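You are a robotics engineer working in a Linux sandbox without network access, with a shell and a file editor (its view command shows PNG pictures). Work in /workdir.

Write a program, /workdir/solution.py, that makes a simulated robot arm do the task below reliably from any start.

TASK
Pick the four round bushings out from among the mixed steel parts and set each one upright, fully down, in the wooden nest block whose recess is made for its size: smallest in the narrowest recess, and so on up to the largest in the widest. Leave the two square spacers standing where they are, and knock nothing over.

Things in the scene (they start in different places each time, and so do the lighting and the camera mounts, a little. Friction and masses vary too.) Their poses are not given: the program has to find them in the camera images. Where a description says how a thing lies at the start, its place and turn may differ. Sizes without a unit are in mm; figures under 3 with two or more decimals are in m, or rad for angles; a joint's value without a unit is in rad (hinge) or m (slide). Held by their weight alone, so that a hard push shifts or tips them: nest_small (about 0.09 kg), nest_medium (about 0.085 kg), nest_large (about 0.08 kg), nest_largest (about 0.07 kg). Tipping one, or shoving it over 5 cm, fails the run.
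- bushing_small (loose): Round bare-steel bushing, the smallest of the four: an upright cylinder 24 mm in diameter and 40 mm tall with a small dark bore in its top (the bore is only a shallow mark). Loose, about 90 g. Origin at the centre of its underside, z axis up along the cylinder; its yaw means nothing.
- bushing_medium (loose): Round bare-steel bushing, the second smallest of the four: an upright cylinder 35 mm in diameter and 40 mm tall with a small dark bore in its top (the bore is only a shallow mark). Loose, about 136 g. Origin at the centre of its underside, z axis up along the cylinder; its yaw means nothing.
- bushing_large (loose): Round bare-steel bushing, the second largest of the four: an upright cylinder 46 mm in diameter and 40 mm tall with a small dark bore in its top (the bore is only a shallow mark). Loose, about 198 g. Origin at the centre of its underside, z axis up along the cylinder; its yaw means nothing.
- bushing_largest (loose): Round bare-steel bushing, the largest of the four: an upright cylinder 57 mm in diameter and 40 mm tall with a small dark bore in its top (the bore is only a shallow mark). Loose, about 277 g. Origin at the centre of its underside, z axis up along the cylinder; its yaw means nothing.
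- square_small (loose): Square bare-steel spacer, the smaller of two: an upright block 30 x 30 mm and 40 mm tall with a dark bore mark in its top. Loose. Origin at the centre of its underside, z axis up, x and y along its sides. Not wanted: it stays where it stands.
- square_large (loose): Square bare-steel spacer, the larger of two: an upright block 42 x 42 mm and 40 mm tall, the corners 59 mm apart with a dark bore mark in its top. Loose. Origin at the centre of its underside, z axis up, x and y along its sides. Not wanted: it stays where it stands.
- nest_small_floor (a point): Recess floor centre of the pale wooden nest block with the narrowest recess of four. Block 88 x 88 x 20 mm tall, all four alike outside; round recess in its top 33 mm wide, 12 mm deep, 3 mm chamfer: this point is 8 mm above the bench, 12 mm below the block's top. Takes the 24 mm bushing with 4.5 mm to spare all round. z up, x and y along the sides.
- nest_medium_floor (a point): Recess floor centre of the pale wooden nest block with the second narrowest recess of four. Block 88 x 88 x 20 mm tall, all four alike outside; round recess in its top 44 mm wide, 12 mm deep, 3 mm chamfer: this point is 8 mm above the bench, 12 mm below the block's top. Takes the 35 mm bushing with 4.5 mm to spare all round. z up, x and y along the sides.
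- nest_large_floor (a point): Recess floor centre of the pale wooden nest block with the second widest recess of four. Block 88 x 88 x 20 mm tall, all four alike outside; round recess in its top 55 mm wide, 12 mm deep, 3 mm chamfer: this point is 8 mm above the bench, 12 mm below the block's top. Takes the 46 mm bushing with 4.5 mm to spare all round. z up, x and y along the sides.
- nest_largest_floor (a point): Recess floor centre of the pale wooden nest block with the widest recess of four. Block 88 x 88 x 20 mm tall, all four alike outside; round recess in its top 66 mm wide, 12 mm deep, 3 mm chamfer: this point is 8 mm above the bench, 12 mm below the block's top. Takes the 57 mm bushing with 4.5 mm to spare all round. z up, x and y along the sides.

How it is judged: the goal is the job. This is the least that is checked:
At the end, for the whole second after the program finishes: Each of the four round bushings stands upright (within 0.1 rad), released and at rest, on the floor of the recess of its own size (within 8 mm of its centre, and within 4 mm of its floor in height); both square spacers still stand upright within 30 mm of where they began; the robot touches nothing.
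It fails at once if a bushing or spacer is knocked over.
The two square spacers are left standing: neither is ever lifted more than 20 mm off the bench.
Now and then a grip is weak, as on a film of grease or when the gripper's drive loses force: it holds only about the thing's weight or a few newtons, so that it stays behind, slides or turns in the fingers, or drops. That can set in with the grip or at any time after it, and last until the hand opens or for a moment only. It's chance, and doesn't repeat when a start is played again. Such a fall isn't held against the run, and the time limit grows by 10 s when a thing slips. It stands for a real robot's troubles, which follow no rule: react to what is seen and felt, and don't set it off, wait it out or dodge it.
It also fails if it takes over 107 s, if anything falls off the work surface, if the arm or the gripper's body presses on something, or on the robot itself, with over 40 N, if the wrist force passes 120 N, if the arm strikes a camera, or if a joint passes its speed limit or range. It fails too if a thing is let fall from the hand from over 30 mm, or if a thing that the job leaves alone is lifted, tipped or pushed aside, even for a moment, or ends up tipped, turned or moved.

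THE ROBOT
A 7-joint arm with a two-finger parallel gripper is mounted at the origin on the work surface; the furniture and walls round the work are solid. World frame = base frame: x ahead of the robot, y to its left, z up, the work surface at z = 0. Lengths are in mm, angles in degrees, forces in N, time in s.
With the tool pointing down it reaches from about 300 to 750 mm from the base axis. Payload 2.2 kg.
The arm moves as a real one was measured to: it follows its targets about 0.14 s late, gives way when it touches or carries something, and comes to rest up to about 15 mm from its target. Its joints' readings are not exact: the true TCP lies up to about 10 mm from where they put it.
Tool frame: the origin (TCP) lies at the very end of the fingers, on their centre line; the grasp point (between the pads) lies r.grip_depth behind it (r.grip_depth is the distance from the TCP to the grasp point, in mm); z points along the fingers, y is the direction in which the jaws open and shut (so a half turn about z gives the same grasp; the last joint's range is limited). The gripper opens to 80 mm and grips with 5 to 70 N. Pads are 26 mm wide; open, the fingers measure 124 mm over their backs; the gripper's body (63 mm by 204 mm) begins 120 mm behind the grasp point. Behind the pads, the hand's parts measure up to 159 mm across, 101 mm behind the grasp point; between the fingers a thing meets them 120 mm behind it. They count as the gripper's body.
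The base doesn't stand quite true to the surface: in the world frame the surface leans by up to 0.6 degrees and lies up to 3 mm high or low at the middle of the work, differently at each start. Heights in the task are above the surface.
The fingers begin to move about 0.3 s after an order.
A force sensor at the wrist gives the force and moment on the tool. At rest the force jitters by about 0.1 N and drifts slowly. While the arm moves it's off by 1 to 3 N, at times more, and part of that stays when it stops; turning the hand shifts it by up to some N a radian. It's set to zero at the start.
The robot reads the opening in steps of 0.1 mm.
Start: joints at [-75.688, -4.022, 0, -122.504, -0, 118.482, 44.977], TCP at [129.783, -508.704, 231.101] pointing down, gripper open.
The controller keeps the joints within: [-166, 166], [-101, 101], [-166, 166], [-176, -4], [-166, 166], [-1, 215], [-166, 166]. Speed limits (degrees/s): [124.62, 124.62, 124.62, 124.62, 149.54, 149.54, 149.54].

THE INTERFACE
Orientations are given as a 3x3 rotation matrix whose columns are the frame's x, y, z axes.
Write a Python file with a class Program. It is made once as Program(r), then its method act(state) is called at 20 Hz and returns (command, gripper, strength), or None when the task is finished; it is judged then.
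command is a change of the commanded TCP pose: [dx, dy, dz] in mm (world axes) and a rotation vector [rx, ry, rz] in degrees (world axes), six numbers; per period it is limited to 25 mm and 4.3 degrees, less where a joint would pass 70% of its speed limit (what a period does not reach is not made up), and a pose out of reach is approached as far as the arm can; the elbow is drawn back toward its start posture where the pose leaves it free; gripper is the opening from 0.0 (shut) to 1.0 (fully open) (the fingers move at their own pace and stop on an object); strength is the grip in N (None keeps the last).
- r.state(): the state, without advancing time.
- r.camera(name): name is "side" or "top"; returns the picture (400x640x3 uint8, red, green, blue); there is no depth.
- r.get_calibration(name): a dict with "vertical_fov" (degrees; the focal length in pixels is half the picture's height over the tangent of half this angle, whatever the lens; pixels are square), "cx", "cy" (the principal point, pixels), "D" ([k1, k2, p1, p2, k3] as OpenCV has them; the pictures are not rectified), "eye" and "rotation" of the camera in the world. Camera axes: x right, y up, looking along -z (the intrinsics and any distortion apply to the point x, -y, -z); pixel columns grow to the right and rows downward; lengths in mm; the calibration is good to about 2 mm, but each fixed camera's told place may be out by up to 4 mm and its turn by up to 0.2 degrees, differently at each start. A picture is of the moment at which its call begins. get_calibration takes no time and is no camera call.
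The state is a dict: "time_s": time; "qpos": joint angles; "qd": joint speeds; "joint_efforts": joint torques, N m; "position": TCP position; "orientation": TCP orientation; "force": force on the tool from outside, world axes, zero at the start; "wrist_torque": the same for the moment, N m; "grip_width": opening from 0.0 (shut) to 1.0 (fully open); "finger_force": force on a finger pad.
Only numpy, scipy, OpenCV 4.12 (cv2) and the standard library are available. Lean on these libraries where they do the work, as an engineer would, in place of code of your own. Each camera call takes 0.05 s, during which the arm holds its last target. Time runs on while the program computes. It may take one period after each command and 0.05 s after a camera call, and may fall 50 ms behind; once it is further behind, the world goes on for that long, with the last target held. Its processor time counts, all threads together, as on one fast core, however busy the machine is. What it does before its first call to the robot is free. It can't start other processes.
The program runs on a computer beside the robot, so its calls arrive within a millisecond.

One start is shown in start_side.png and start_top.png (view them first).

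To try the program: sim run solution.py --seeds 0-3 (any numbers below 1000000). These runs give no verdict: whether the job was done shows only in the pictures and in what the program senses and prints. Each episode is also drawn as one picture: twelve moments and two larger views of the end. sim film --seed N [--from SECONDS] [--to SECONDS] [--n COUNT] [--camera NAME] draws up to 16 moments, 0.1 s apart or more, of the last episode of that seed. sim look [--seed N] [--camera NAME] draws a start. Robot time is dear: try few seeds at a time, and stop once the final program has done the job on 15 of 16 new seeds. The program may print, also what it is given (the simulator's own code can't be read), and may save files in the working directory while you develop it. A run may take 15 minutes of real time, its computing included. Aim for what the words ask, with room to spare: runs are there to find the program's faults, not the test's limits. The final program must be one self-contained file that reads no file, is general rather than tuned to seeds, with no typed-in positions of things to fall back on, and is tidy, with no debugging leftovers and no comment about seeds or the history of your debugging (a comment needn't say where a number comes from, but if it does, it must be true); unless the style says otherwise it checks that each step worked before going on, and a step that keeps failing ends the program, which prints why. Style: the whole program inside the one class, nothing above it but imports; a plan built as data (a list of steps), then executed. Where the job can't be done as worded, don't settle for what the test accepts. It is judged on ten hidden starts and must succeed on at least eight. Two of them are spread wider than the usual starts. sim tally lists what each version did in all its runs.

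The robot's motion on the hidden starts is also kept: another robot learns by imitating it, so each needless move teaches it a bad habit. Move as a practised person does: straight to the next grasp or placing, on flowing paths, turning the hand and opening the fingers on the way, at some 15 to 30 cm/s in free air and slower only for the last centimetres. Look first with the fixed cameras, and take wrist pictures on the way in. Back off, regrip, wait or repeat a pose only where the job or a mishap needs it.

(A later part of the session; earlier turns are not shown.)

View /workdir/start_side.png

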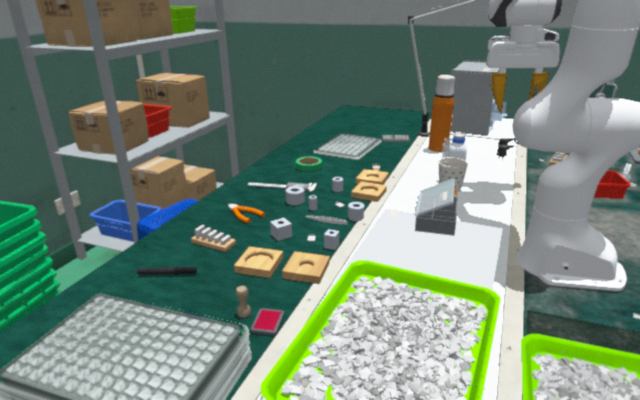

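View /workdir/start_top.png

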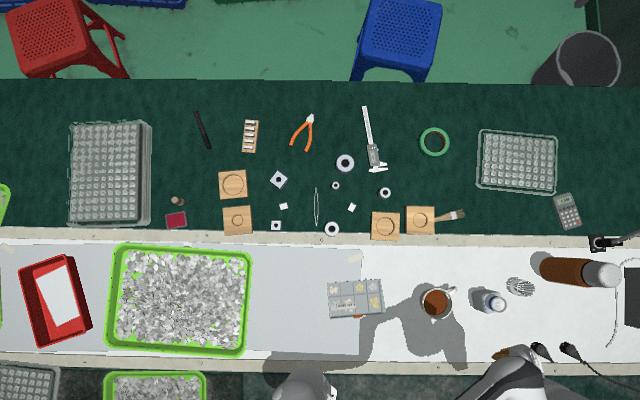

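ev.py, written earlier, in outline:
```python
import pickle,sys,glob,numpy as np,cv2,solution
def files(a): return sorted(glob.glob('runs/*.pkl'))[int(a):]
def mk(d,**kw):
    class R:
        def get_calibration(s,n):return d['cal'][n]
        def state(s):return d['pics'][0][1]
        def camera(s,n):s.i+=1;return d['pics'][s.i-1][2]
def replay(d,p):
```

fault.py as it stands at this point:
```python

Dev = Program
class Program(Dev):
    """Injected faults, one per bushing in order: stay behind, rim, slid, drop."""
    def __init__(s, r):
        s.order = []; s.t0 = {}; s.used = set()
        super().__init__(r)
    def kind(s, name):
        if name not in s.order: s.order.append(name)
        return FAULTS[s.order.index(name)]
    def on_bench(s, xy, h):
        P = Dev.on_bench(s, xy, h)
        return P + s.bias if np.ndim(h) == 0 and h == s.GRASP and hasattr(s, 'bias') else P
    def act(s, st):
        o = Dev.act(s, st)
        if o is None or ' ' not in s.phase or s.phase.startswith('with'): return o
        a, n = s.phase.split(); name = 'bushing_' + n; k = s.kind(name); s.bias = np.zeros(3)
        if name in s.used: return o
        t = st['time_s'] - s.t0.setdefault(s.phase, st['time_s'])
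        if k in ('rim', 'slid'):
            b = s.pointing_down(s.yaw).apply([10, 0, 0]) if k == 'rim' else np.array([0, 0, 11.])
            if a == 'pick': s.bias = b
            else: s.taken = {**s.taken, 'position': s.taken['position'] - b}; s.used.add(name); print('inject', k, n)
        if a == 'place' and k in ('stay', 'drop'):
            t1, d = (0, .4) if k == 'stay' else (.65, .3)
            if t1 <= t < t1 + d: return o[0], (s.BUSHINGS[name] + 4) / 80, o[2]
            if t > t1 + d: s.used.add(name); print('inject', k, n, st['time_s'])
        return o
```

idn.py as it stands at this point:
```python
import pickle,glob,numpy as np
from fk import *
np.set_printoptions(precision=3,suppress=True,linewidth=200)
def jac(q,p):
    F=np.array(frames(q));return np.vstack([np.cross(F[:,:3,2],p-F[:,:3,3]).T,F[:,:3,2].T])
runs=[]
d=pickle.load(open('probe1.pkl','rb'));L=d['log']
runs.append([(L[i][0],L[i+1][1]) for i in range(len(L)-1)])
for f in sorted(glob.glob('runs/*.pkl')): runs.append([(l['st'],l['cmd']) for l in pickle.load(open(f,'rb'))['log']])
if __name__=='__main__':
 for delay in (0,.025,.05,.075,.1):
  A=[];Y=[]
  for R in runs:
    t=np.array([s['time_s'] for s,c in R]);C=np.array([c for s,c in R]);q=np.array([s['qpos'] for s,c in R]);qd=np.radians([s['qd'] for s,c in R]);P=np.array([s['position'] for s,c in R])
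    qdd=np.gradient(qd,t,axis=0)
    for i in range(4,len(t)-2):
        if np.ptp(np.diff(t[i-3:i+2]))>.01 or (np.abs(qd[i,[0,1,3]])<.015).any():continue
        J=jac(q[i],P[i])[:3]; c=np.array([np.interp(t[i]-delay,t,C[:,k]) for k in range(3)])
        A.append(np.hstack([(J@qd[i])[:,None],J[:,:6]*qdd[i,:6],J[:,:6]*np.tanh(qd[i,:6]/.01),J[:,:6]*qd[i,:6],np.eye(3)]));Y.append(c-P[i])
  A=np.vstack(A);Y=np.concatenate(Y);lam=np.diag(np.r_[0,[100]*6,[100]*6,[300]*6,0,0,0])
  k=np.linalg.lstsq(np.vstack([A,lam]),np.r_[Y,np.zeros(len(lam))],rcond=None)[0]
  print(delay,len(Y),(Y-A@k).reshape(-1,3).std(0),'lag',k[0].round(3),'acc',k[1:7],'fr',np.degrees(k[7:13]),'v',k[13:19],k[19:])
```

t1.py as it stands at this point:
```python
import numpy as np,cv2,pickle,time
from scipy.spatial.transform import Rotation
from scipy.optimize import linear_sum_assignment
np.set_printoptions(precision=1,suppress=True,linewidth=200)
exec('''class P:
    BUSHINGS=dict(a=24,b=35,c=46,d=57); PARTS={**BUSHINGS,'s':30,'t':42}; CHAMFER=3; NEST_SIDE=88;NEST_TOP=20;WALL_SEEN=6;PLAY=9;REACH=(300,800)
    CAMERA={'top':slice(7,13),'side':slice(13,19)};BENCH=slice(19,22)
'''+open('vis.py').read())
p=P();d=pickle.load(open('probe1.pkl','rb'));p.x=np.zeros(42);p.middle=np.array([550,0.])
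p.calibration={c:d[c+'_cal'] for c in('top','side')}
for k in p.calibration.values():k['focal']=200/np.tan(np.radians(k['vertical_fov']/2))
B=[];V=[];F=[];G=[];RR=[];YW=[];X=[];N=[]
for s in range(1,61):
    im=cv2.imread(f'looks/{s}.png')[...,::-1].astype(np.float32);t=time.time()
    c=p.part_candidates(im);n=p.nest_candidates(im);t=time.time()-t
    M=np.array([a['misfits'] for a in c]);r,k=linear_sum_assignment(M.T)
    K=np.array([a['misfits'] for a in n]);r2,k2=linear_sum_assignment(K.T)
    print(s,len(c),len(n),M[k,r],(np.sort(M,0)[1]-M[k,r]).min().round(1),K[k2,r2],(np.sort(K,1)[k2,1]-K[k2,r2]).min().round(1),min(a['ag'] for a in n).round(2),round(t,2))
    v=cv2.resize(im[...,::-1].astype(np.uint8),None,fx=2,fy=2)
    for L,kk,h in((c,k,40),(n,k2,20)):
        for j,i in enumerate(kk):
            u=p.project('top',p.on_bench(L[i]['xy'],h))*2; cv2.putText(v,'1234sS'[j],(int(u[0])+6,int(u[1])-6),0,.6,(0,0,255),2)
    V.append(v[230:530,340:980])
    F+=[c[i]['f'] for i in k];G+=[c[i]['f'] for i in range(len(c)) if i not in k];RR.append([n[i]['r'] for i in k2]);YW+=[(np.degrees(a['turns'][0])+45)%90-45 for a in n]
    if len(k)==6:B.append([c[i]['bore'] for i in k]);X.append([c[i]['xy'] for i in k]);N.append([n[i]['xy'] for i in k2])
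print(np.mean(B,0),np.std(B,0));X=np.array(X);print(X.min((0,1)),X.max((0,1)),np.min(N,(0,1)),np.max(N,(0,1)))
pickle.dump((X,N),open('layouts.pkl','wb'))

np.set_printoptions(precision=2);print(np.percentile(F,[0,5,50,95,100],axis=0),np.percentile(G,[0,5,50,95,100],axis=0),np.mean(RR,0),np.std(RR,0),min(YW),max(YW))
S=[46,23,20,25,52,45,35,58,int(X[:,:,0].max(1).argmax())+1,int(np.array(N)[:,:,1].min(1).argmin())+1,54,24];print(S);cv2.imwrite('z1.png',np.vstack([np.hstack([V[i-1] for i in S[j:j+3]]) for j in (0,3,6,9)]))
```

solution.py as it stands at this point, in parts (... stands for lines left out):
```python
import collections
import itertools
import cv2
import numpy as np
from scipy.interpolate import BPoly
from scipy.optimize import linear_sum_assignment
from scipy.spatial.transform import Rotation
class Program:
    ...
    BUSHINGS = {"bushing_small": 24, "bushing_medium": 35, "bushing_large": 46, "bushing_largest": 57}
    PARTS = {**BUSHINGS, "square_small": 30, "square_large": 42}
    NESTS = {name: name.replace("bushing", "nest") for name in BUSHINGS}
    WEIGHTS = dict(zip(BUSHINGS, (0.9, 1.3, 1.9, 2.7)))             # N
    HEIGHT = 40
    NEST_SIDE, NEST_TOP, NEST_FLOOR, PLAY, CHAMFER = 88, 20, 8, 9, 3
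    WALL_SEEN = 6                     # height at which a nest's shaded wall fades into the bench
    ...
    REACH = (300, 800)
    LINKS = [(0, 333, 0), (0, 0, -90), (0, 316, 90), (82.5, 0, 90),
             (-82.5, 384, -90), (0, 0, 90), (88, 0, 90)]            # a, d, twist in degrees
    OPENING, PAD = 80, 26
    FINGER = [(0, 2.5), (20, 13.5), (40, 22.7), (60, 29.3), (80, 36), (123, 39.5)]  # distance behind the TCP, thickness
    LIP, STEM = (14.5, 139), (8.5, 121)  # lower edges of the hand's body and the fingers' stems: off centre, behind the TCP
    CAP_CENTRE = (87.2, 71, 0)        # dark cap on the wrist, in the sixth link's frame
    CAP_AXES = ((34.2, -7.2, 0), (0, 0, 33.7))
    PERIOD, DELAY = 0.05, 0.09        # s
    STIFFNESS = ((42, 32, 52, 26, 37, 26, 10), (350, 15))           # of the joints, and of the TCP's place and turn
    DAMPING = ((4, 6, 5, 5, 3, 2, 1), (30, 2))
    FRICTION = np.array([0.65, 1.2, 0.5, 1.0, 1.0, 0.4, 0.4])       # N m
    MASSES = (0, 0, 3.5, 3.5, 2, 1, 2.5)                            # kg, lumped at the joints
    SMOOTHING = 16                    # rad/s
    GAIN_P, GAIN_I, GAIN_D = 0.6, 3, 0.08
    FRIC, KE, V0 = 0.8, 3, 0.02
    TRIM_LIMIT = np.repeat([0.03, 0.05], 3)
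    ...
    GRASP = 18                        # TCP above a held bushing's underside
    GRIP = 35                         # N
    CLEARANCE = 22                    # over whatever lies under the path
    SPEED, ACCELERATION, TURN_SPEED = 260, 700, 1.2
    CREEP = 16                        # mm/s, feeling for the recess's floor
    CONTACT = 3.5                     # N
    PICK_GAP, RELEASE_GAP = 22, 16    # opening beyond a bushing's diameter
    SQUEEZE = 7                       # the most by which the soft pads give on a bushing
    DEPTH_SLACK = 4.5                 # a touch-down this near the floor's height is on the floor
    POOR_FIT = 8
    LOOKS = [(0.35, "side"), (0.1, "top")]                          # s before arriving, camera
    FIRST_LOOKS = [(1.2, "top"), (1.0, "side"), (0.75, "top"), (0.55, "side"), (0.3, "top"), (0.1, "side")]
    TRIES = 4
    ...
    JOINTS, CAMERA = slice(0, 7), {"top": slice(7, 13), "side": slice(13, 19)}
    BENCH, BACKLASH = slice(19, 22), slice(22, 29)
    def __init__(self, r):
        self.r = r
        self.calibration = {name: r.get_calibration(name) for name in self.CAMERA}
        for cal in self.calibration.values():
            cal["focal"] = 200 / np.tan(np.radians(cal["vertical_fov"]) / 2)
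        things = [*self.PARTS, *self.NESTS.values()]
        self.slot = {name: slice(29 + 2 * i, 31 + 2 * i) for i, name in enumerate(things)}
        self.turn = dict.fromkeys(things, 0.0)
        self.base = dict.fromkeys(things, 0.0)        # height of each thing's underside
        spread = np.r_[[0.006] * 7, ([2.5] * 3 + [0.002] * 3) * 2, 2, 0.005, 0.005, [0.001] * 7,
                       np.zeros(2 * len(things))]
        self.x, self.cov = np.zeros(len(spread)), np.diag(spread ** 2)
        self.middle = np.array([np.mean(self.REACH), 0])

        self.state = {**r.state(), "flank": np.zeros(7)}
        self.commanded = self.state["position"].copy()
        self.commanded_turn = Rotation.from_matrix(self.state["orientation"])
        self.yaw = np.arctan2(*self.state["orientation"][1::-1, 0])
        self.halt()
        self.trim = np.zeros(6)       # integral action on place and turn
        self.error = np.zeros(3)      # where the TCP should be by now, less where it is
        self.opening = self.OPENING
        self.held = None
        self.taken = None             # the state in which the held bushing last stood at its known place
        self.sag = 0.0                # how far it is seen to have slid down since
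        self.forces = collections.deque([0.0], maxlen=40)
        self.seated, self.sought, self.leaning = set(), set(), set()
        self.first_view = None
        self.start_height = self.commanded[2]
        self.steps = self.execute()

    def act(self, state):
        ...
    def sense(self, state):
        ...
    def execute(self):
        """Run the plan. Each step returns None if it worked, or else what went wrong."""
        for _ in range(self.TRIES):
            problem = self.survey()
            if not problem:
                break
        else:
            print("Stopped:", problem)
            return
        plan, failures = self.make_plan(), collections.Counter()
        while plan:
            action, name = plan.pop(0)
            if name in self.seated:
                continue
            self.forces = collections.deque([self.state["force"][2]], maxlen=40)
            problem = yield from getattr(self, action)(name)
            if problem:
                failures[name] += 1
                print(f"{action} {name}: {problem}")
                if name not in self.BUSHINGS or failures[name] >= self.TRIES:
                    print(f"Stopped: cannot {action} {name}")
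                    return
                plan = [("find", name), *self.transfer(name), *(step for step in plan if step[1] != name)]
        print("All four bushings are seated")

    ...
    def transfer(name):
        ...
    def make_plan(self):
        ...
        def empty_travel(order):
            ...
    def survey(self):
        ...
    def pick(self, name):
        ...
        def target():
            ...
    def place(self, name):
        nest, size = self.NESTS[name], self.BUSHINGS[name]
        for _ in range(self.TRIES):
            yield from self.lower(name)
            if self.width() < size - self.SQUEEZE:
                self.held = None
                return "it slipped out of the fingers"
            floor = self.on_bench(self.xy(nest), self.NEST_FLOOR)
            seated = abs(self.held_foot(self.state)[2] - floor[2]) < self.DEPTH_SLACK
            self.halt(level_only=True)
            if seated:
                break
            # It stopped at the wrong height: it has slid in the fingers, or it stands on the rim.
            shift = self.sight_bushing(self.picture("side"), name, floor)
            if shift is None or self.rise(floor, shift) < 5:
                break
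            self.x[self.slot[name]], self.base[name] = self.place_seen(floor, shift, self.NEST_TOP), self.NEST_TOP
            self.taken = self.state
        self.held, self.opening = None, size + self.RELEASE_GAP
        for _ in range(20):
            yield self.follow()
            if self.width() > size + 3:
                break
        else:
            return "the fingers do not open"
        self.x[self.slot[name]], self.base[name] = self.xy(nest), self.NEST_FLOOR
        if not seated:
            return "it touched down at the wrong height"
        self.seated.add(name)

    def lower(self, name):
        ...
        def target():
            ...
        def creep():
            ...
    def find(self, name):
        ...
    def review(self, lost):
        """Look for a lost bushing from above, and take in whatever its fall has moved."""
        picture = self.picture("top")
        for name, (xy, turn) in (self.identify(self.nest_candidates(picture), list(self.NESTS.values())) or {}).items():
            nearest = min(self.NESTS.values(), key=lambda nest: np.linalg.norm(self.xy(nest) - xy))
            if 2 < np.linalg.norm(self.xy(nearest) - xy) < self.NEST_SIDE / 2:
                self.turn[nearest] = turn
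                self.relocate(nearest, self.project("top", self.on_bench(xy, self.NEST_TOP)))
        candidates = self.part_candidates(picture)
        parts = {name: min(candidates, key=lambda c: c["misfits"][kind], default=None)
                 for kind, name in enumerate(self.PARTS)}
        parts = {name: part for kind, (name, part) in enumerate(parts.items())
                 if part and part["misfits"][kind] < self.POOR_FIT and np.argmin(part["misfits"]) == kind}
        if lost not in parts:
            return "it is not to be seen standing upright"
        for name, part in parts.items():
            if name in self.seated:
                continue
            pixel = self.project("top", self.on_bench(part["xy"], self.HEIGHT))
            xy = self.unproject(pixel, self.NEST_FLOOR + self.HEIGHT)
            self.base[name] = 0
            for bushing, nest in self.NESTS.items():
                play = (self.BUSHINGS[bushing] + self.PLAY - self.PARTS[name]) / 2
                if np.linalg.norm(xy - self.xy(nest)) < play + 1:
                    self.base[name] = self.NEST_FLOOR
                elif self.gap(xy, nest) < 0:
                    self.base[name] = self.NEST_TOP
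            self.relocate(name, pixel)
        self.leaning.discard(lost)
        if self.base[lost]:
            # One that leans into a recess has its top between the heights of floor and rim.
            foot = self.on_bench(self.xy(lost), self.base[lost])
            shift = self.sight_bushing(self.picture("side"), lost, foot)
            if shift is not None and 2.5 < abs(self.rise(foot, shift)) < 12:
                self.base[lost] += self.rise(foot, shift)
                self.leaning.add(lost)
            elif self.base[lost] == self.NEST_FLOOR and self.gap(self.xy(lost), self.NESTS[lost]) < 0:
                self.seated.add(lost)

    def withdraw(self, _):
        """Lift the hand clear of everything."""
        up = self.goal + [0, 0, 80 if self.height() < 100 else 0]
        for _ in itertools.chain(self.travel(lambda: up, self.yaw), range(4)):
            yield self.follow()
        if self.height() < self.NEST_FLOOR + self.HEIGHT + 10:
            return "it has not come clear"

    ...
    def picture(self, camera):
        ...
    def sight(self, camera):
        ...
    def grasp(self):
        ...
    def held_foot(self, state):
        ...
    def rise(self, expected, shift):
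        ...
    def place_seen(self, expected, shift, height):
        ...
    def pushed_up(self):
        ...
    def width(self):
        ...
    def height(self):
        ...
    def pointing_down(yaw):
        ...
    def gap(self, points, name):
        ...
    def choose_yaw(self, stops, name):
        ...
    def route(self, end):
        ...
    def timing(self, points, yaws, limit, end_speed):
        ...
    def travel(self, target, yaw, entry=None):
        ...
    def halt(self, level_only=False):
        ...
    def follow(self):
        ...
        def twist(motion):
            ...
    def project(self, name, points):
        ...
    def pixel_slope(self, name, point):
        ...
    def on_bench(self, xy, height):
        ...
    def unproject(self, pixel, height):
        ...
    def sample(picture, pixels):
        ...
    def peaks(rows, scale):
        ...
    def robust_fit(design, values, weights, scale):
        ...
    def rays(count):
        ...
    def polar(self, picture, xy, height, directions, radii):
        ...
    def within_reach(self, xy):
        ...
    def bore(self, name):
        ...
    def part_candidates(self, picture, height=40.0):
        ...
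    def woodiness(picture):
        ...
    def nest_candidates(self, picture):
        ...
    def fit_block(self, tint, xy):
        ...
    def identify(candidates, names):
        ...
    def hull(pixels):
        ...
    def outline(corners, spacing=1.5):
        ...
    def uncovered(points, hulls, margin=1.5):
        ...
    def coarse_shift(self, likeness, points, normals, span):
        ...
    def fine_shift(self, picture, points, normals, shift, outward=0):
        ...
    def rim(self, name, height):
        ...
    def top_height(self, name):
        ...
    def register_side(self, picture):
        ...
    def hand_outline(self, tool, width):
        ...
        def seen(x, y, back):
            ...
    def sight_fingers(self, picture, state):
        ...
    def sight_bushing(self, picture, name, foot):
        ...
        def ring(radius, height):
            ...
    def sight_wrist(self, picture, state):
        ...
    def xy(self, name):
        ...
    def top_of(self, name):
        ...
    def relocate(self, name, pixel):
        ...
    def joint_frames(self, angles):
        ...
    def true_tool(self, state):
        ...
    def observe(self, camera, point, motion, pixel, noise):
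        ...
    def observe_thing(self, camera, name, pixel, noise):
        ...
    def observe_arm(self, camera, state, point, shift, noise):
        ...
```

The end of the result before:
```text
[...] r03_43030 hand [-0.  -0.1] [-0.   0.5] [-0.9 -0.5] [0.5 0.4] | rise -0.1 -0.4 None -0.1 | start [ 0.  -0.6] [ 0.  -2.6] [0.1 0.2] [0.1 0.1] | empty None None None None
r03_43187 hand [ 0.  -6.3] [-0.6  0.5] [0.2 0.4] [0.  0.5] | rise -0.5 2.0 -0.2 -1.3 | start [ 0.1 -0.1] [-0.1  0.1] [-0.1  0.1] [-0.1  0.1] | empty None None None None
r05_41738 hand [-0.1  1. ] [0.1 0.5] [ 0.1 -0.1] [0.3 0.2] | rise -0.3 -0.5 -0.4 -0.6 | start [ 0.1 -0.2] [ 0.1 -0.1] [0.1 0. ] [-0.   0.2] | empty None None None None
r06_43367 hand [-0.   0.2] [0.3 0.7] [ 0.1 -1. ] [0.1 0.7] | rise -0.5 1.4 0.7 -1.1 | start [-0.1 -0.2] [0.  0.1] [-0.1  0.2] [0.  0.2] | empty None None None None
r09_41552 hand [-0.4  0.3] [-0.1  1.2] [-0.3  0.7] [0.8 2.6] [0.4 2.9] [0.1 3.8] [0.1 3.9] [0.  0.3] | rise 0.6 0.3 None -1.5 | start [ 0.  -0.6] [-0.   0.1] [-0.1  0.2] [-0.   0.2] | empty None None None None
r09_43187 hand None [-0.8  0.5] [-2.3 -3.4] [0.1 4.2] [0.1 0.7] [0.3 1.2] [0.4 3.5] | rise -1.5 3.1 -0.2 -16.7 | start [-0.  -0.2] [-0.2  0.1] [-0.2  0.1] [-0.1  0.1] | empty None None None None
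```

```bash
cd /workdir; python3 - <<'E'
s=open('solution.py').read()
def rep(a,b):
    global s
    assert a in s,a
    s=s.replace(a,b)
rep('''            if shift is None or self.rise(floor, shift) < 5:
                break
''','''            if shift is None or self.rise(floor, shift) < 5:
                seated = shift is not None and abs(self.rise(floor, shift)) < 2
                break
''')
rep('''        if not seated:
            return "it touched down at the wrong height"
''','''        if not seated:
            return "it touched down at the wrong height"
        if name in self.leaning:
            return "it may still be leaning"
''')
a=s.index("        self.leaning.discard(lost)");b=s.index("    def withdraw")
s=s[:a]+'''        self.leaning.discard(lost)
        if self.base[lost]:
            # One that leans into a recess has its top between the heights of floor and rim.
            foot = self.on_bench(self.xy(lost), self.base[lost])
            shift = self.sight_bushing(self.picture("side"), lost, foot)
            if shift is not None and 3 < abs(self.rise(foot, shift)) < 12 or shift is None and self.failures[lost] < 3:
                self.base[lost] = (self.NEST_FLOOR + self.NEST_TOP) / 2
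                self.leaning.add(lost)
                self.relocate(lost, self.project("top", self.on_bench(parts[lost]["xy"], self.HEIGHT)))
            elif self.base[lost] == self.NEST_FLOOR and self.gap(self.xy(lost), self.NESTS[lost]) < 0:
                self.seated.add(lost)

'''+s[b:]
rep("plan, failures = self.make_plan(), collections.Counter()","plan = self.make_plan()")
rep(" failures[name]"," self.failures[name]")
rep("        self.first_view = None\n","        self.failures = collections.Counter()\n        self.first_view = None\n")
rep("self.failures[name] >= self.TRIES","self.failures[name] > self.TRIES")
rep("abs(self.held_foot(self.state)[2] - floor[2]) < self.DEPTH_SLACK","abs(self.held_foot(self.state)[2] - floor[2]) < self.DEPTH_SLACK")
open('solution.py','w').write(s)
s=open('fault.py').read()
s=s.replace("apply([10, 0, 0])","apply([RIM, 0, 0])").replace("(.65, .3)","(.6, .3)")
open('fault.py','w').write(s)
E
(cat solution.py devtail.py; echo "RIM=9;FAULTS=['slid','rim','drop','rim']"; cat fault.py) > devf.py; sim run devf.py --seeds 8-9
```

```text
seed 8: ran (36.64 s, 0.29 s of it while the program computed)
  peaks (forces smoothed over 0.04 s; joint_speed as a share of its limit): {'wrist_N': 9.93, 'joint_speed': 0.4}
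  printed:
    inject slid small
    6.3 place small bottom-floor [-0.1 -1.  10.5] grasp [-1.3  0.  18. ] yaw -76 sag 0
    inject rim large
    11.0 place large bottom-floor [ 0.1 -0.8 10.5] grasp [-0.7 -0.  19.8] yaw -61 sag 9
    12.2 place large bottom-floor [ 0.5 -0.3  1.4] grasp [-11.1   0.   18.1] yaw -61 sag 0
    inject drop medium 16.0333
    place bushing_medium: it slipped out of the fingers
    25.0 place medium bottom-floor [-0.3 -0.8  0.4] grasp [-0.3 -0.  19.3] yaw -61 sag 0
    inject rim largest
    31.4 place largest bottom-floor [ 1.8 -1.6  7.7] grasp [-0.4  0.  19.6] yaw -61 sag 0
    32.5 place largest bottom-floor [ 0.6  1.4 16.5] grasp [-19.   -0.   14.7] yaw -61 sag 0
    33.7 place largest bottom-floor [-0.5  0.6  2.4] grasp [-11.9  -0.   18.8] yaw -61 sag 0
    All four bushings are seated
    runs/r11_415527.pkl
seed 9: ran (23.08 s, 0.73 s of it while the program computed)
  peaks (forces smoothed over 0.04 s; joint_speed as a share of its limit): {'wrist_N': 9.54, 'joint_speed': 0.39}
  printed:
    inject slid large
    6.5 place large bottom-floor [-0.1  0.6 11.1] grasp [-0.  -0.  18.2] yaw -76 sag 16
    inject rim medium
    12.2 place medium bottom-floor [ 0.3 -1.7 10.5] grasp [-0.6 -0.  19.2] yaw -76 sag 9
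    13.7 place medium bottom-floor [ 0.3 -0.1  1.2] grasp [-12.3  -0.   17.5] yaw -76 sag 0
    inject drop small 17.0667
    place bushing_small: it slipped out of the fingers
    find bushing_small: it is not to be seen standing upright
    find bushing_small: it is not to be seen standing upright
    find bushing_small: it is not to be seen standing upright
    find bushing_small: it is not to be seen standing upright
    Stopped: cannot find bushing_small
    runs/r11_417389.pkl
seed 8 drawn, picture: /workdir/pics/film_16_8.png
seed 9 drawn, picture: /workdir/pics/film_16_9.png
2 run
```

```bash
cd /workdir; python3 - <<'E'
import pickle,cv2,numpy as np
T=[]
for f in ('runs/r11_415527.pkl','runs/r11_417389.pkl'):
    d=pickle.load(open(f,'rb'));T.append(np.vstack([cv2.resize(d['pics'][k][2][y:y+170,190:450,::-1],None,fx=3.6,fy=3.6,interpolation=cv2.INTER_CUBIC) for k,y in((-1,140),(-2,110))]))
cv2.imwrite('z1.png',np.hstack(T))
E
sim tally
```

View /workdir/z1.png

```text
version 1, probe.py: 1 runs, on seeds 1; peak wrist force 0 N, highest fall 0 mm, largest shift of a thing to be left alone 0 mm
version 2, probe.py: 1 runs, on seeds 1; peak wrist force 1 N, highest fall 0 mm, largest shift of a thing to be left alone 0 mm
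version 3, dev.py: 1 runs, on seeds 1; peak wrist force 7 N, highest fall 10 mm, largest shift of a thing to be left alone 0 mm
version 4, dev.py: 3 runs, on seeds 2-4; peak wrist force 6 N, highest fall 0 mm, largest shift of a thing to be left alone 0 mm
version 5, dev.py: 6 runs, on seeds 5-10; peak wrist force 5 N, highest fall 0 mm, largest shift of a thing to be left alone 0 mm
version 6, devf.py: 2 runs, on seeds 7-8; peak wrist force 6 N, highest fall 35 mm, largest shift of a thing to be left alone 0 mm
version 7, devf.py: 2 runs, on seeds 8-9; peak wrist force 10 N, highest fall 46 mm, largest shift of a thing to be left alone 0 mm
The program as it stands hasn't run.
```

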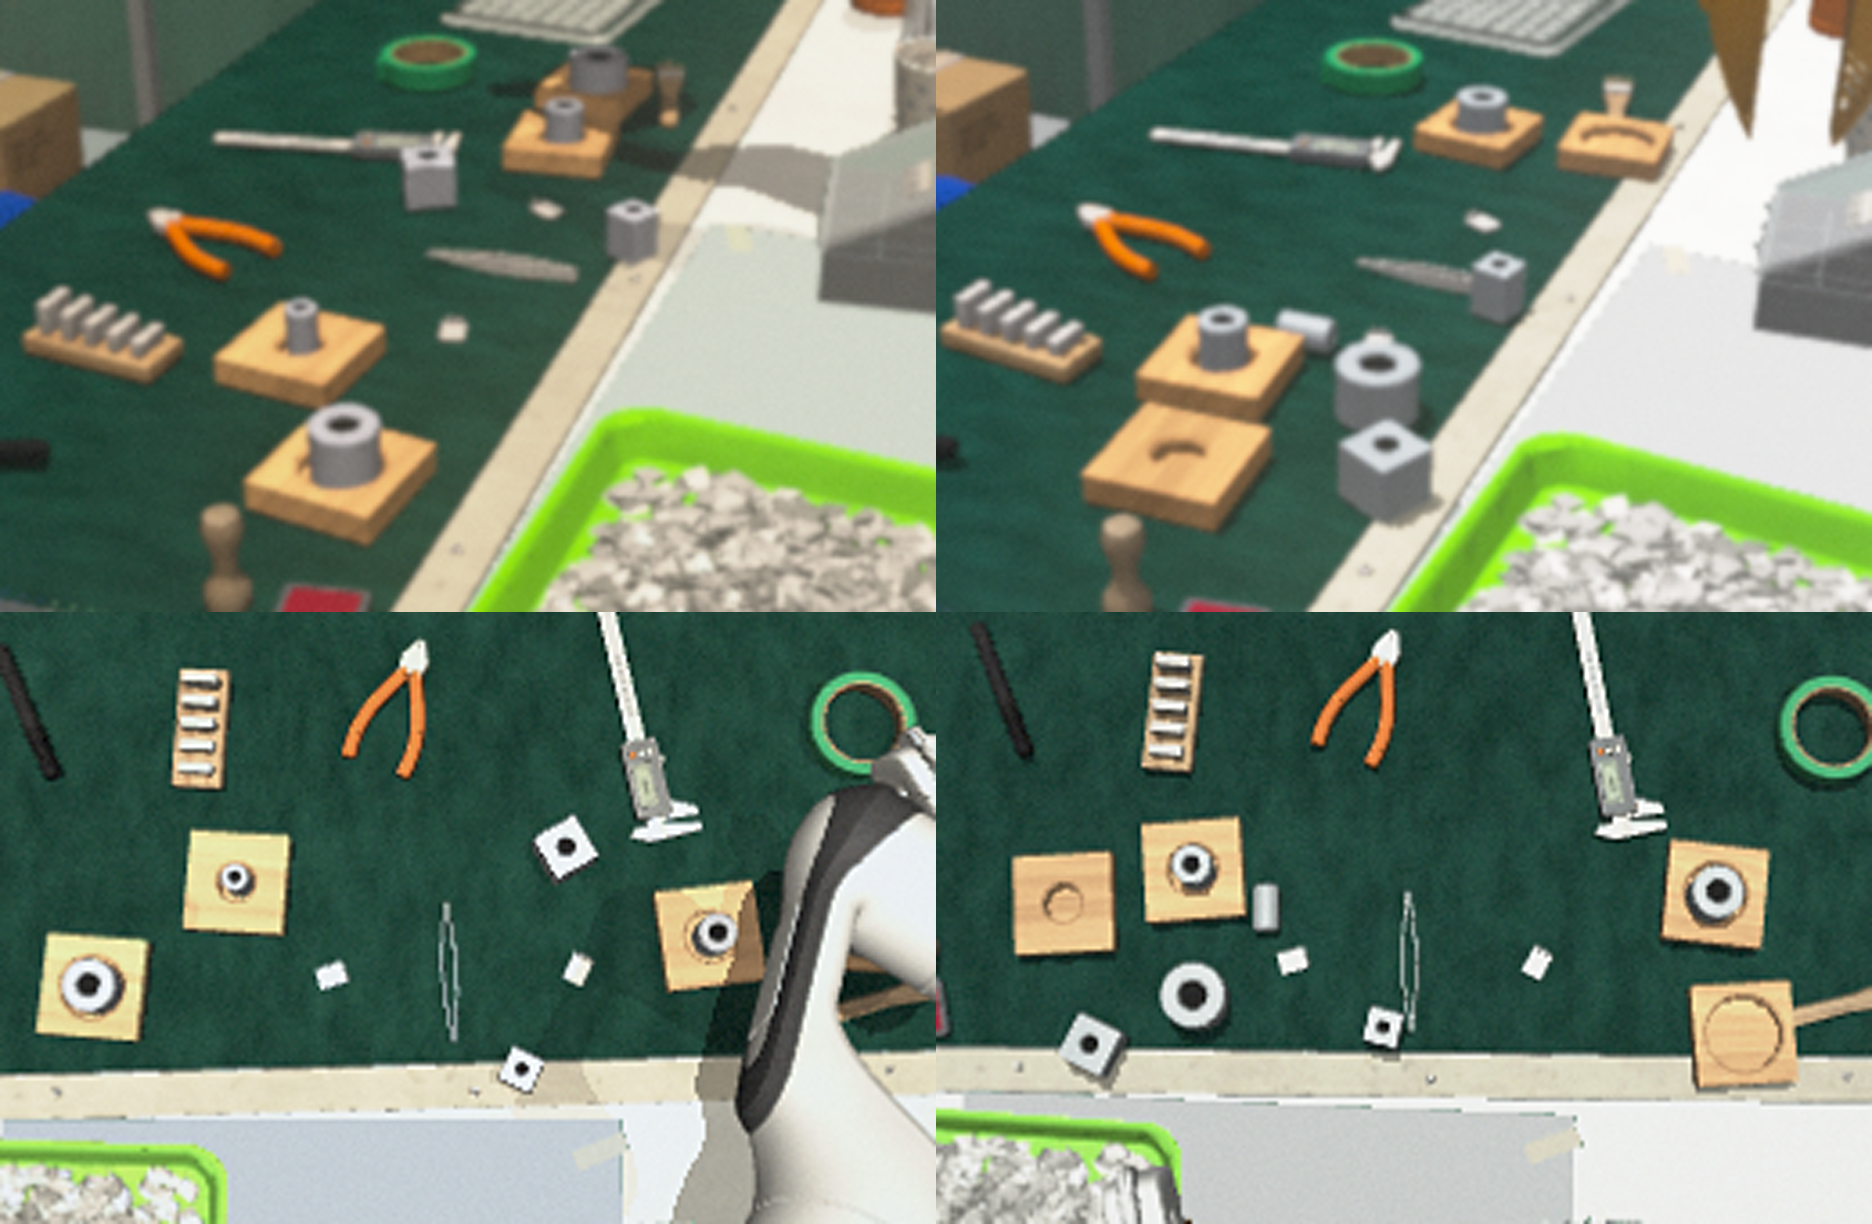

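```bash
cd /workdir; python3 - <<'E'
s=open('solution.py').read()
def rep(a,b):
    global s
    assert a in s,a
    s=s.replace(a,b)
rep('''            seated = abs(self.held_foot(self.state)[2] - floor[2]) < self.DEPTH_SLACK
''','''            above = self.held_foot(self.state)[2] - floor[2]
            seated = abs(above) < self.DEPTH_SLACK
''')
rep('''            self.x[self.slot[name]], self.base[name] = self.place_seen(floor, shift, self.NEST_TOP), self.NEST_TOP
''','''            self.base[name] = min(self.NEST_FLOOR + above, self.NEST_TOP)
            self.x[self.slot[name]] = self.place_seen(floor, shift, self.base[name])
''')
open('solution.py','w').write(s)
E
cp solution.py sol_dbg.py; sed -i '/self\.dbg = /d; /self\.last = /d' solution.py
for s in $(seq 61 130); do f=$(sim look --seed $s --camera top | cut -d' ' -f2); mv $f looks/$s.png; done
cat > t4.py <<'E'
from ev import *
import itertools
from multiprocessing import Pool
d=pickle.load(open('probe1.pkl','rb'))
class R:
    def get_calibration(s,n):return d[n+'_cal']
    def state(s):return d['pics'][0][1]
def job(s):
    p=solution.Program(R());im0=cv2.imread(f'looks/{s}.png')[...,::-1].astype(np.float32);ref=None;o=[]
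    for g in [(1,1,1),(.6,.6,.6),(1.2,1.2,1.2),(1.07,1,.9),(.92,1,1.08),'blur']:
        im=cv2.GaussianBlur(im0,(0,0),.7) if g=='blur' else np.clip(im0*np.float32(g),0,255)
        a=p.identify(p.part_candidates(im),list(p.PARTS));b=p.identify(p.nest_candidates(im),list(p.NESTS.values()))
        if not a or not b:o.append((g,'parts' if not a else 'nests'));continue
        f={**a,**b}
        if ref is None:ref=f
        e={n:round(np.linalg.norm(f[n][0]-ref[n][0]),1) for n in f};e={n:v for n,v in e.items() if v>1.5}
        if e:o.append((g,e))
    for n,(xy,t) in ref.items():p.x[p.slot[n]]=xy;p.turn[n]=t
    C=p.part_candidates(im0);worst=max(min(c['misfits'][k] for c in C) for k in range(6));rooms=[];Y=[]
    for a,n in p.make_plan()[:-1]:
        z=p.BUSHINGS[n];N=p.xy(p.NESTS[n])
        st=[(p.xy(n),min(80,z+22)),(N,z+16)] if a=='pick' else [(N,z+16)]
        p.yaw=p.choose_yaw(st,n);Y.append(round(np.degrees(p.yaw)));xy,op=st[0];al=np.array([np.cos(p.yaw),np.sin(p.yaw)]);ac=al[::-1]*[1,-1]
        for m in p.slot:
            if m!=n and p.gap(xy,m)>0:
                bk=op/2+np.interp(p.top_height(m)-18,*zip(*p.FINGER));rooms.append(min(p.gap(xy+al*x+ac*y,m) for x in(-13,0,13) for y in(-bk,bk,op/2,-op/2)))
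        if a=='place':p.x[p.slot[n]]=N;p.base[n]=8
    return s,o,round(worst,1),round(min(rooms),1),Y,max(np.linalg.norm(v[0]) for k,v in ref.items() if 'square' not in k)
with Pool(4) as P:o=P.map(job,range(1,131))
for r in o:
    if r[1] or r[2]>3.5 or r[3]<9:print(r[:5])
print(max(r[5] for r in o),np.percentile([np.abs(np.diff([-76]+r[4])).max() for r in o],[50,90,100]))
E
OMP_NUM_THREADS=1 python3 t4.py
```

```text
(3, [((1.2, 1.2, 1.2), 'nests'), ((0.92, 1, 1.08), 'nests')], np.float64(1.1), np.float64(14.5), [-71, -71, -71, -71, -71, -71, -71, -71])
(4, [((1.2, 1.2, 1.2), 'nests'), ((0.92, 1, 1.08), 'nests')], np.float64(0.6), np.float64(29.5), [-76, -76, -76, -76, -76, -76, -76, -76])
(5, [((1.2, 1.2, 1.2), 'nests'), ((0.92, 1, 1.08), 'nests')], np.float64(1.7), np.float64(25.7), [-76, -76, -76, -76, -76, -76, -76, -76])
(6, [((0.92, 1, 1.08), 'nests')], np.float64(1.2), np.float64(34.7), [-76, -76, -76, -76, -76, -76, -76, -76])
(7, [((1.07, 1, 0.9), {'nest_largest': np.float64(24.6)})], np.float64(2.5), np.float64(27.8), [-76, -76, -76, -76, -76, -76, -76, -76])
(8, [((1.2, 1.2, 1.2), 'nests'), ((0.92, 1, 1.08), 'nests')], np.float64(1.1), np.float64(14.1), [-76, -76, -51, -51, -51, -51, -61, -61])
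(15, [((0.92, 1, 1.08), 'nests')], np.float64(0.6), np.float64(22.7), [-76, -76, -76, -76, -76, -76, -76, -76])
(16, [((1.07, 1, 0.9), {'nest_medium': np.float64(22.8)})], np.float64(1.2), np.float64(32.0), [-76, -76, -76, -76, -76, -76, -76, -76])
(18, [((1.07, 1, 0.9), {'nest_medium': np.float64(1.6)})], np.float64(1.6), np.float64(48.4), [-76, -76, -76, -76, -76, -76, -76, -76])
(22, [((1.2, 1.2, 1.2), 'nests'), ((1.07, 1, 0.9), {'nest_largest': np.float64(498.6), 'nest_large': np.float64(494.9)}), ((0.92, 1, 1.08), 'nests')], np.float64(1.9), np.float64(29.8), [-76, -76, -76, -76, -76, -76, -76, -76])
(24, [((0.92, 1, 1.08), 'nests')], np.float64(1.2), np.float64(26.0), [-76, -76, -76, -76, -76, -76, -76, -76])
(32, [((0.92, 1, 1.08), 'nests'), ('blur', 'nests')], np.float64(1.9), np.float64(20.4), [-76, -76, -76, -76, -76, -76, -76, -76])
(34, [((1.07, 1, 0.9), {'nest_small': np.float64(20.7)}), ((0.92, 1, 1.08), 'nests')], np.float64(1.2), np.float64(22.9), [-76, -76, -76, -76, -76, -76, -76, -76])
(36, [((0.92, 1, 1.08), 'nests')], np.float64(0.9), np.float64(39.5), [-76, -76, -76, -76, -76, -76, -76, -76])
(37, [((1.07, 1, 0.9), 'nests'), ((0.92, 1, 1.08), 'nests')], np.float64(1.4), np.float64(12.9), [-6, -41, -51, -51, -56, -56, -56, -56])
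(38, [((0.92, 1, 1.08), 'nests')], np.float64(0.7), np.float64(36.4), [-76, -76, -76, -76, -76, -76, -76, -76])
(40, [((0.92, 1, 1.08), 'nests')], np.float64(1.0), np.float64(25.3), [-76, -76, -76, -76, -76, -76, -76, -76])
(41, [((1.07, 1, 0.9), {'nest_large': np.float64(28.5)})], np.float64(1.1), np.float64(13.7), [-41, -51, -51, -51, -56, -56, -56, -56])
(42, [((0.92, 1, 1.08), 'nests')], np.float64(1.3), np.float64(14.3), [-76, -76, -76, -76, -71, -71, -71, -71])
(43, [((1.07, 1, 0.9), {'nest_medium': np.float64(25.5)}), ((0.92, 1, 1.08), 'nests')], np.float64(2.2), np.float64(24.8), [-76, -76, -76, -76, -76, -76, -76, -76])
(44, [((1.07, 1, 0.9), {'nest_small': np.float64(20.6)})], np.float64(0.7), np.float64(15.2), [-76, -76, -76, -76, -41, -51, -51, -51])
(45, [((1.07, 1, 0.9), {'nest_largest': np.float64(22.4)})], np.float64(0.8), np.float64(29.8), [-76, -76, -76, -76, -76, -76, -76, -76])
(46, [((1.2, 1.2, 1.2), 'nests'), ((1.07, 1, 0.9), {'nest_medium': np.float64(23.6)}), ((0.92, 1, 1.08), 'nests')], np.float64(2.2), np.float64(14.1), [-76, -76, -76, -76, -66, -66, -66, -66])
(48, [((1.07, 1, 0.9), {'nest_largest': np.float64(18.6)})], np.float64(1.2), np.float64(18.5), [-71, -71, -71, -71, -71, -71, -71, -71])
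(54, [((1.07, 1, 0.9), {'nest_medium': np.float64(25.1)})], np.float64(1.6), np.float64(34.5), [-76, -76, -76, -76, -76, -76, -76, -76])
(56, [((0.92, 1, 1.08), 'nests')], np.float64(1.5), np.float64(34.6), [-76, -76, -76, -76, -76, -76, -76, -76])
(62, [((0.92, 1, 1.08), 'nests')], np.float64(1.4), np.float64(16.2), [-76, -76, -76, -76, -76, -76, -76, -76])
(63, [((1.07, 1, 0.9), {'nest_small': np.float64(20.3)})], np.float64(1.6), np.float64(13.7), [-86, -86, -76, -76, -46, -46, -56, -56])
(64, [((1.2, 1.2, 1.2), 'nests'), ((0.92, 1, 1.08), 'nests')], np.float64(1.6), np.float64(28.3), [-76, -76, -76, -76, -76, -76, -76, -76])
(66, [((0.92, 1, 1.08), 'nests')], np.float64(1.8), np.float64(14.8), [-76, -76, -76, -76, -76, -76, -76, -76])
(67, [((1.07, 1, 0.9), {'nest_medium': np.float64(25.8)})], np.float64(1.6), np.float64(15.9), [-76, -76, -76, -76, -76, -76, -76, -76])
(68, [((1.07, 1, 0.9), {'nest_largest': np.float64(25.5)})], np.float64(1.8), np.float64(13.2), [-76, -76, -76, -76, -36, -56, -61, -61])
(70, [((0.92, 1, 1.08), 'nests')], np.float64(1.1), np.float64(31.9), [-76, -76, -76, -76, -76, -76, -76, -76])
(71, [((1.07, 1, 0.9), 'nests'), ((0.92, 1, 1.08), 'nests')], np.float64(3.6), np.float64(21.5), [-76, -76, -76, -76, -76, -76, -76, -76])
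(75, [((1.07, 1, 0.9), {'nest_medium': np.float64(26.5)})], np.float64(1.5), np.float64(17.0), [-76, -76, -76, -76, -76, -76, -76, -76])
(78, [((1.2, 1.2, 1.2), 'nests'), ((0.92, 1, 1.08), 'nests')], np.float64(1.0), np.float64(34.8), [-76, -76, -76, -76, -76, -76, -76, -76])
(79, [((1.07, 1, 0.9), {'nest_small': np.float64(29.0)})], np.float64(6.1), np.float64(14.4), [-76, -76, -41, -41, -51, -56, -61, -61])
(81, [('blur', 'parts')], np.float64(1.9), np.float64(11.2), [-76, -76, -86, -81, -76, -76, -76, -76])
(82, [((0.92, 1, 1.08), 'nests')], np.float64(1.3), np.float64(17.1), [-76, -76, -76, -76, -76, -76, -76, -76])
(83, [((0.92, 1, 1.08), 'nests')], np.float64(0.9), np.float64(32.7), [-76, -76, -76, -76, -76, -76, -76, -76])
(84, [((1.07, 1, 0.9), {'nest_large': np.float64(23.0)})], np.float64(1.3), np.float64(15.1), [-76, -76, -76, -76, -76, -76, -71, -71])
(86, [((1.07, 1, 0.9), {'nest_largest': np.float64(22.2)})], np.float64(1.2), np.float64(34.5), [-76, -76, -76, -76, -76, -76, -76, -76])
(90, [((0.92, 1, 1.08), 'nests')], np.float64(1.1), np.float64(37.1), [-76, -76, -76, -76, -76, -76, -76, -76])
(92, [((1.07, 1, 0.9), {'nest_largest': np.float64(20.5)})], np.float64(1.3), np.float64(14.6), [-76, -76, -76, -76, -61, -61, -61, -61])
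(94, [((0.6, 0.6, 0.6), 'nests')], np.float64(10.0), np.float64(14.9), [-76, -76, -76, -76, -66, -66, -66, -66])
(95, [((1.2, 1.2, 1.2), 'nests'), ((0.92, 1, 1.08), 'nests')], np.float64(1.0), np.float64(37.7), [-76, -76, -76, -76, -76, -76, -76, -76])
(97, [((0.92, 1, 1.08), 'nests')], np.float64(2.9), np.float64(14.4), [-61, -61, -61, -61, -61, -61, -61, -61])
(98, [((1.2, 1.2, 1.2), 'nests'), ((0.92, 1, 1.08), 'nests')], np.float64(1.5), np.float64(30.6), [-76, -76, -76, -76, -76, -76, -76, -76])
(99, [((1.07, 1, 0.9), 'nests')], np.float64(1.4), np.float64(20.5), [-76, -76, -76, -76, -76, -76, -76, -76])
(102, [((0.92, 1, 1.08), 'nests')], np.float64(1.5), np.float64(13.4), [-76, -76, -76, -76, -76, -76, -76, -76])
(103, [((1.2, 1.2, 1.2), 'nests'), ((0.92, 1, 1.08), 'nests')], np.float64(1.2), np.float64(28.8), [-76, -76, -76, -76, -76, -76, -76, -76])
(104, [((0.92, 1, 1.08), 'nests')], np.float64(0.7), np.float64(16.4), [-76, -76, -76, -76, -76, -76, -76, -76])
(105, [((1.2, 1.2, 1.2), 'nests'), ((1.07, 1, 0.9), {'nest_large': np.float64(21.2), 'nest_medium': np.float64(22.4)}), ((0.92, 1, 1.08), 'nests')], np.float64(1.1), np.float64(27.1), [-76, -76, -76, -76, -76, -76, -76, -76])
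(107, [((1.07, 1, 0.9), {'nest_largest': np.float64(22.8)}), ((0.92, 1, 1.08), 'nests')], np.float64(1.0), np.float64(35.4), [-76, -76, -76, -76, -76, -76, -76, -76])
(108, [((1.07, 1, 0.9), {'nest_large': np.float64(23.0)})], np.float64(0.7), np.float64(19.2), [-76, -76, -76, -76, -76, -76, -76, -76])
(109, [((0.92, 1, 1.08), 'nests')], np.float64(0.7), np.float64(20.4), [-76, -76, -76, -76, -76, -76, -76, -76])
(111, [], np.float64(12.1), np.float64(35.7), [-76, -76, -76, -76, -76, -76, -76, -76])
(113, [((0.92, 1, 1.08), 'nests')], np.float64(2.2), np.float64(16.1), [-76, -76, -101, -96, -81, -81, -81, -81])
(114, [((1.2, 1.2, 1.2), 'nests'), ((0.92, 1, 1.08), 'nests')], np.float64(1.2), np.float64(31.9), [-76, -76, -76, -76, -76, -76, -76, -76])
(115, [((0.92, 1, 1.08), 'nests')], np.float64(2.0), np.float64(15.3), [-76, -76, -76, -76, -76, -76, -76, -76])
(116, [((0.92, 1, 1.08), 'nests')], np.float64(1.0), np.float64(18.3), [-76, -76, -76, -76, -76, -76, -76, -76])
(118, [('blur', 'parts')], np.float64(5.8), np.float64(13.1), [-71, -71, -71, -71, -51, -51, -61, -61])
(119, [((0.92, 1, 1.08), 'nests')], np.float64(0.9), np.float64(16.4), [-76, -76, -76, -76, -76, -76, -76, -76])
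(120, [((1.2, 1.2, 1.2), 'nests'), ((0.92, 1, 1.08), 'nests')], np.float64(2.2), np.float64(21.7), [-76, -76, -76, -76, -76, -76, -76, -76])
(121, [((0.92, 1, 1.08), 'nests')], np.float64(1.7), np.float64(16.6), [-76, -76, -76, -76, -76, -76, -81, -81])
(125, [((1.07, 1, 0.9), 'nests')], np.float64(1.1), np.float64(24.2), [-76, -76, -76, -76, -76, -76, -76, -76])
(126, [((1.07, 1, 0.9), {'nest_largest': np.float64(19.2)})], np.float64(1.0), np.float64(29.5), [-76, -76, -76, -76, -76, -76, -76, -76])
(130, [((0.92, 1, 1.08), 'nests')], np.float64(1.1), np.float64(35.7), [-76, -76, -76, -76, -76, -76, -76, -76])
723.2561139471348 [ 0.  15.5 70. ]
```

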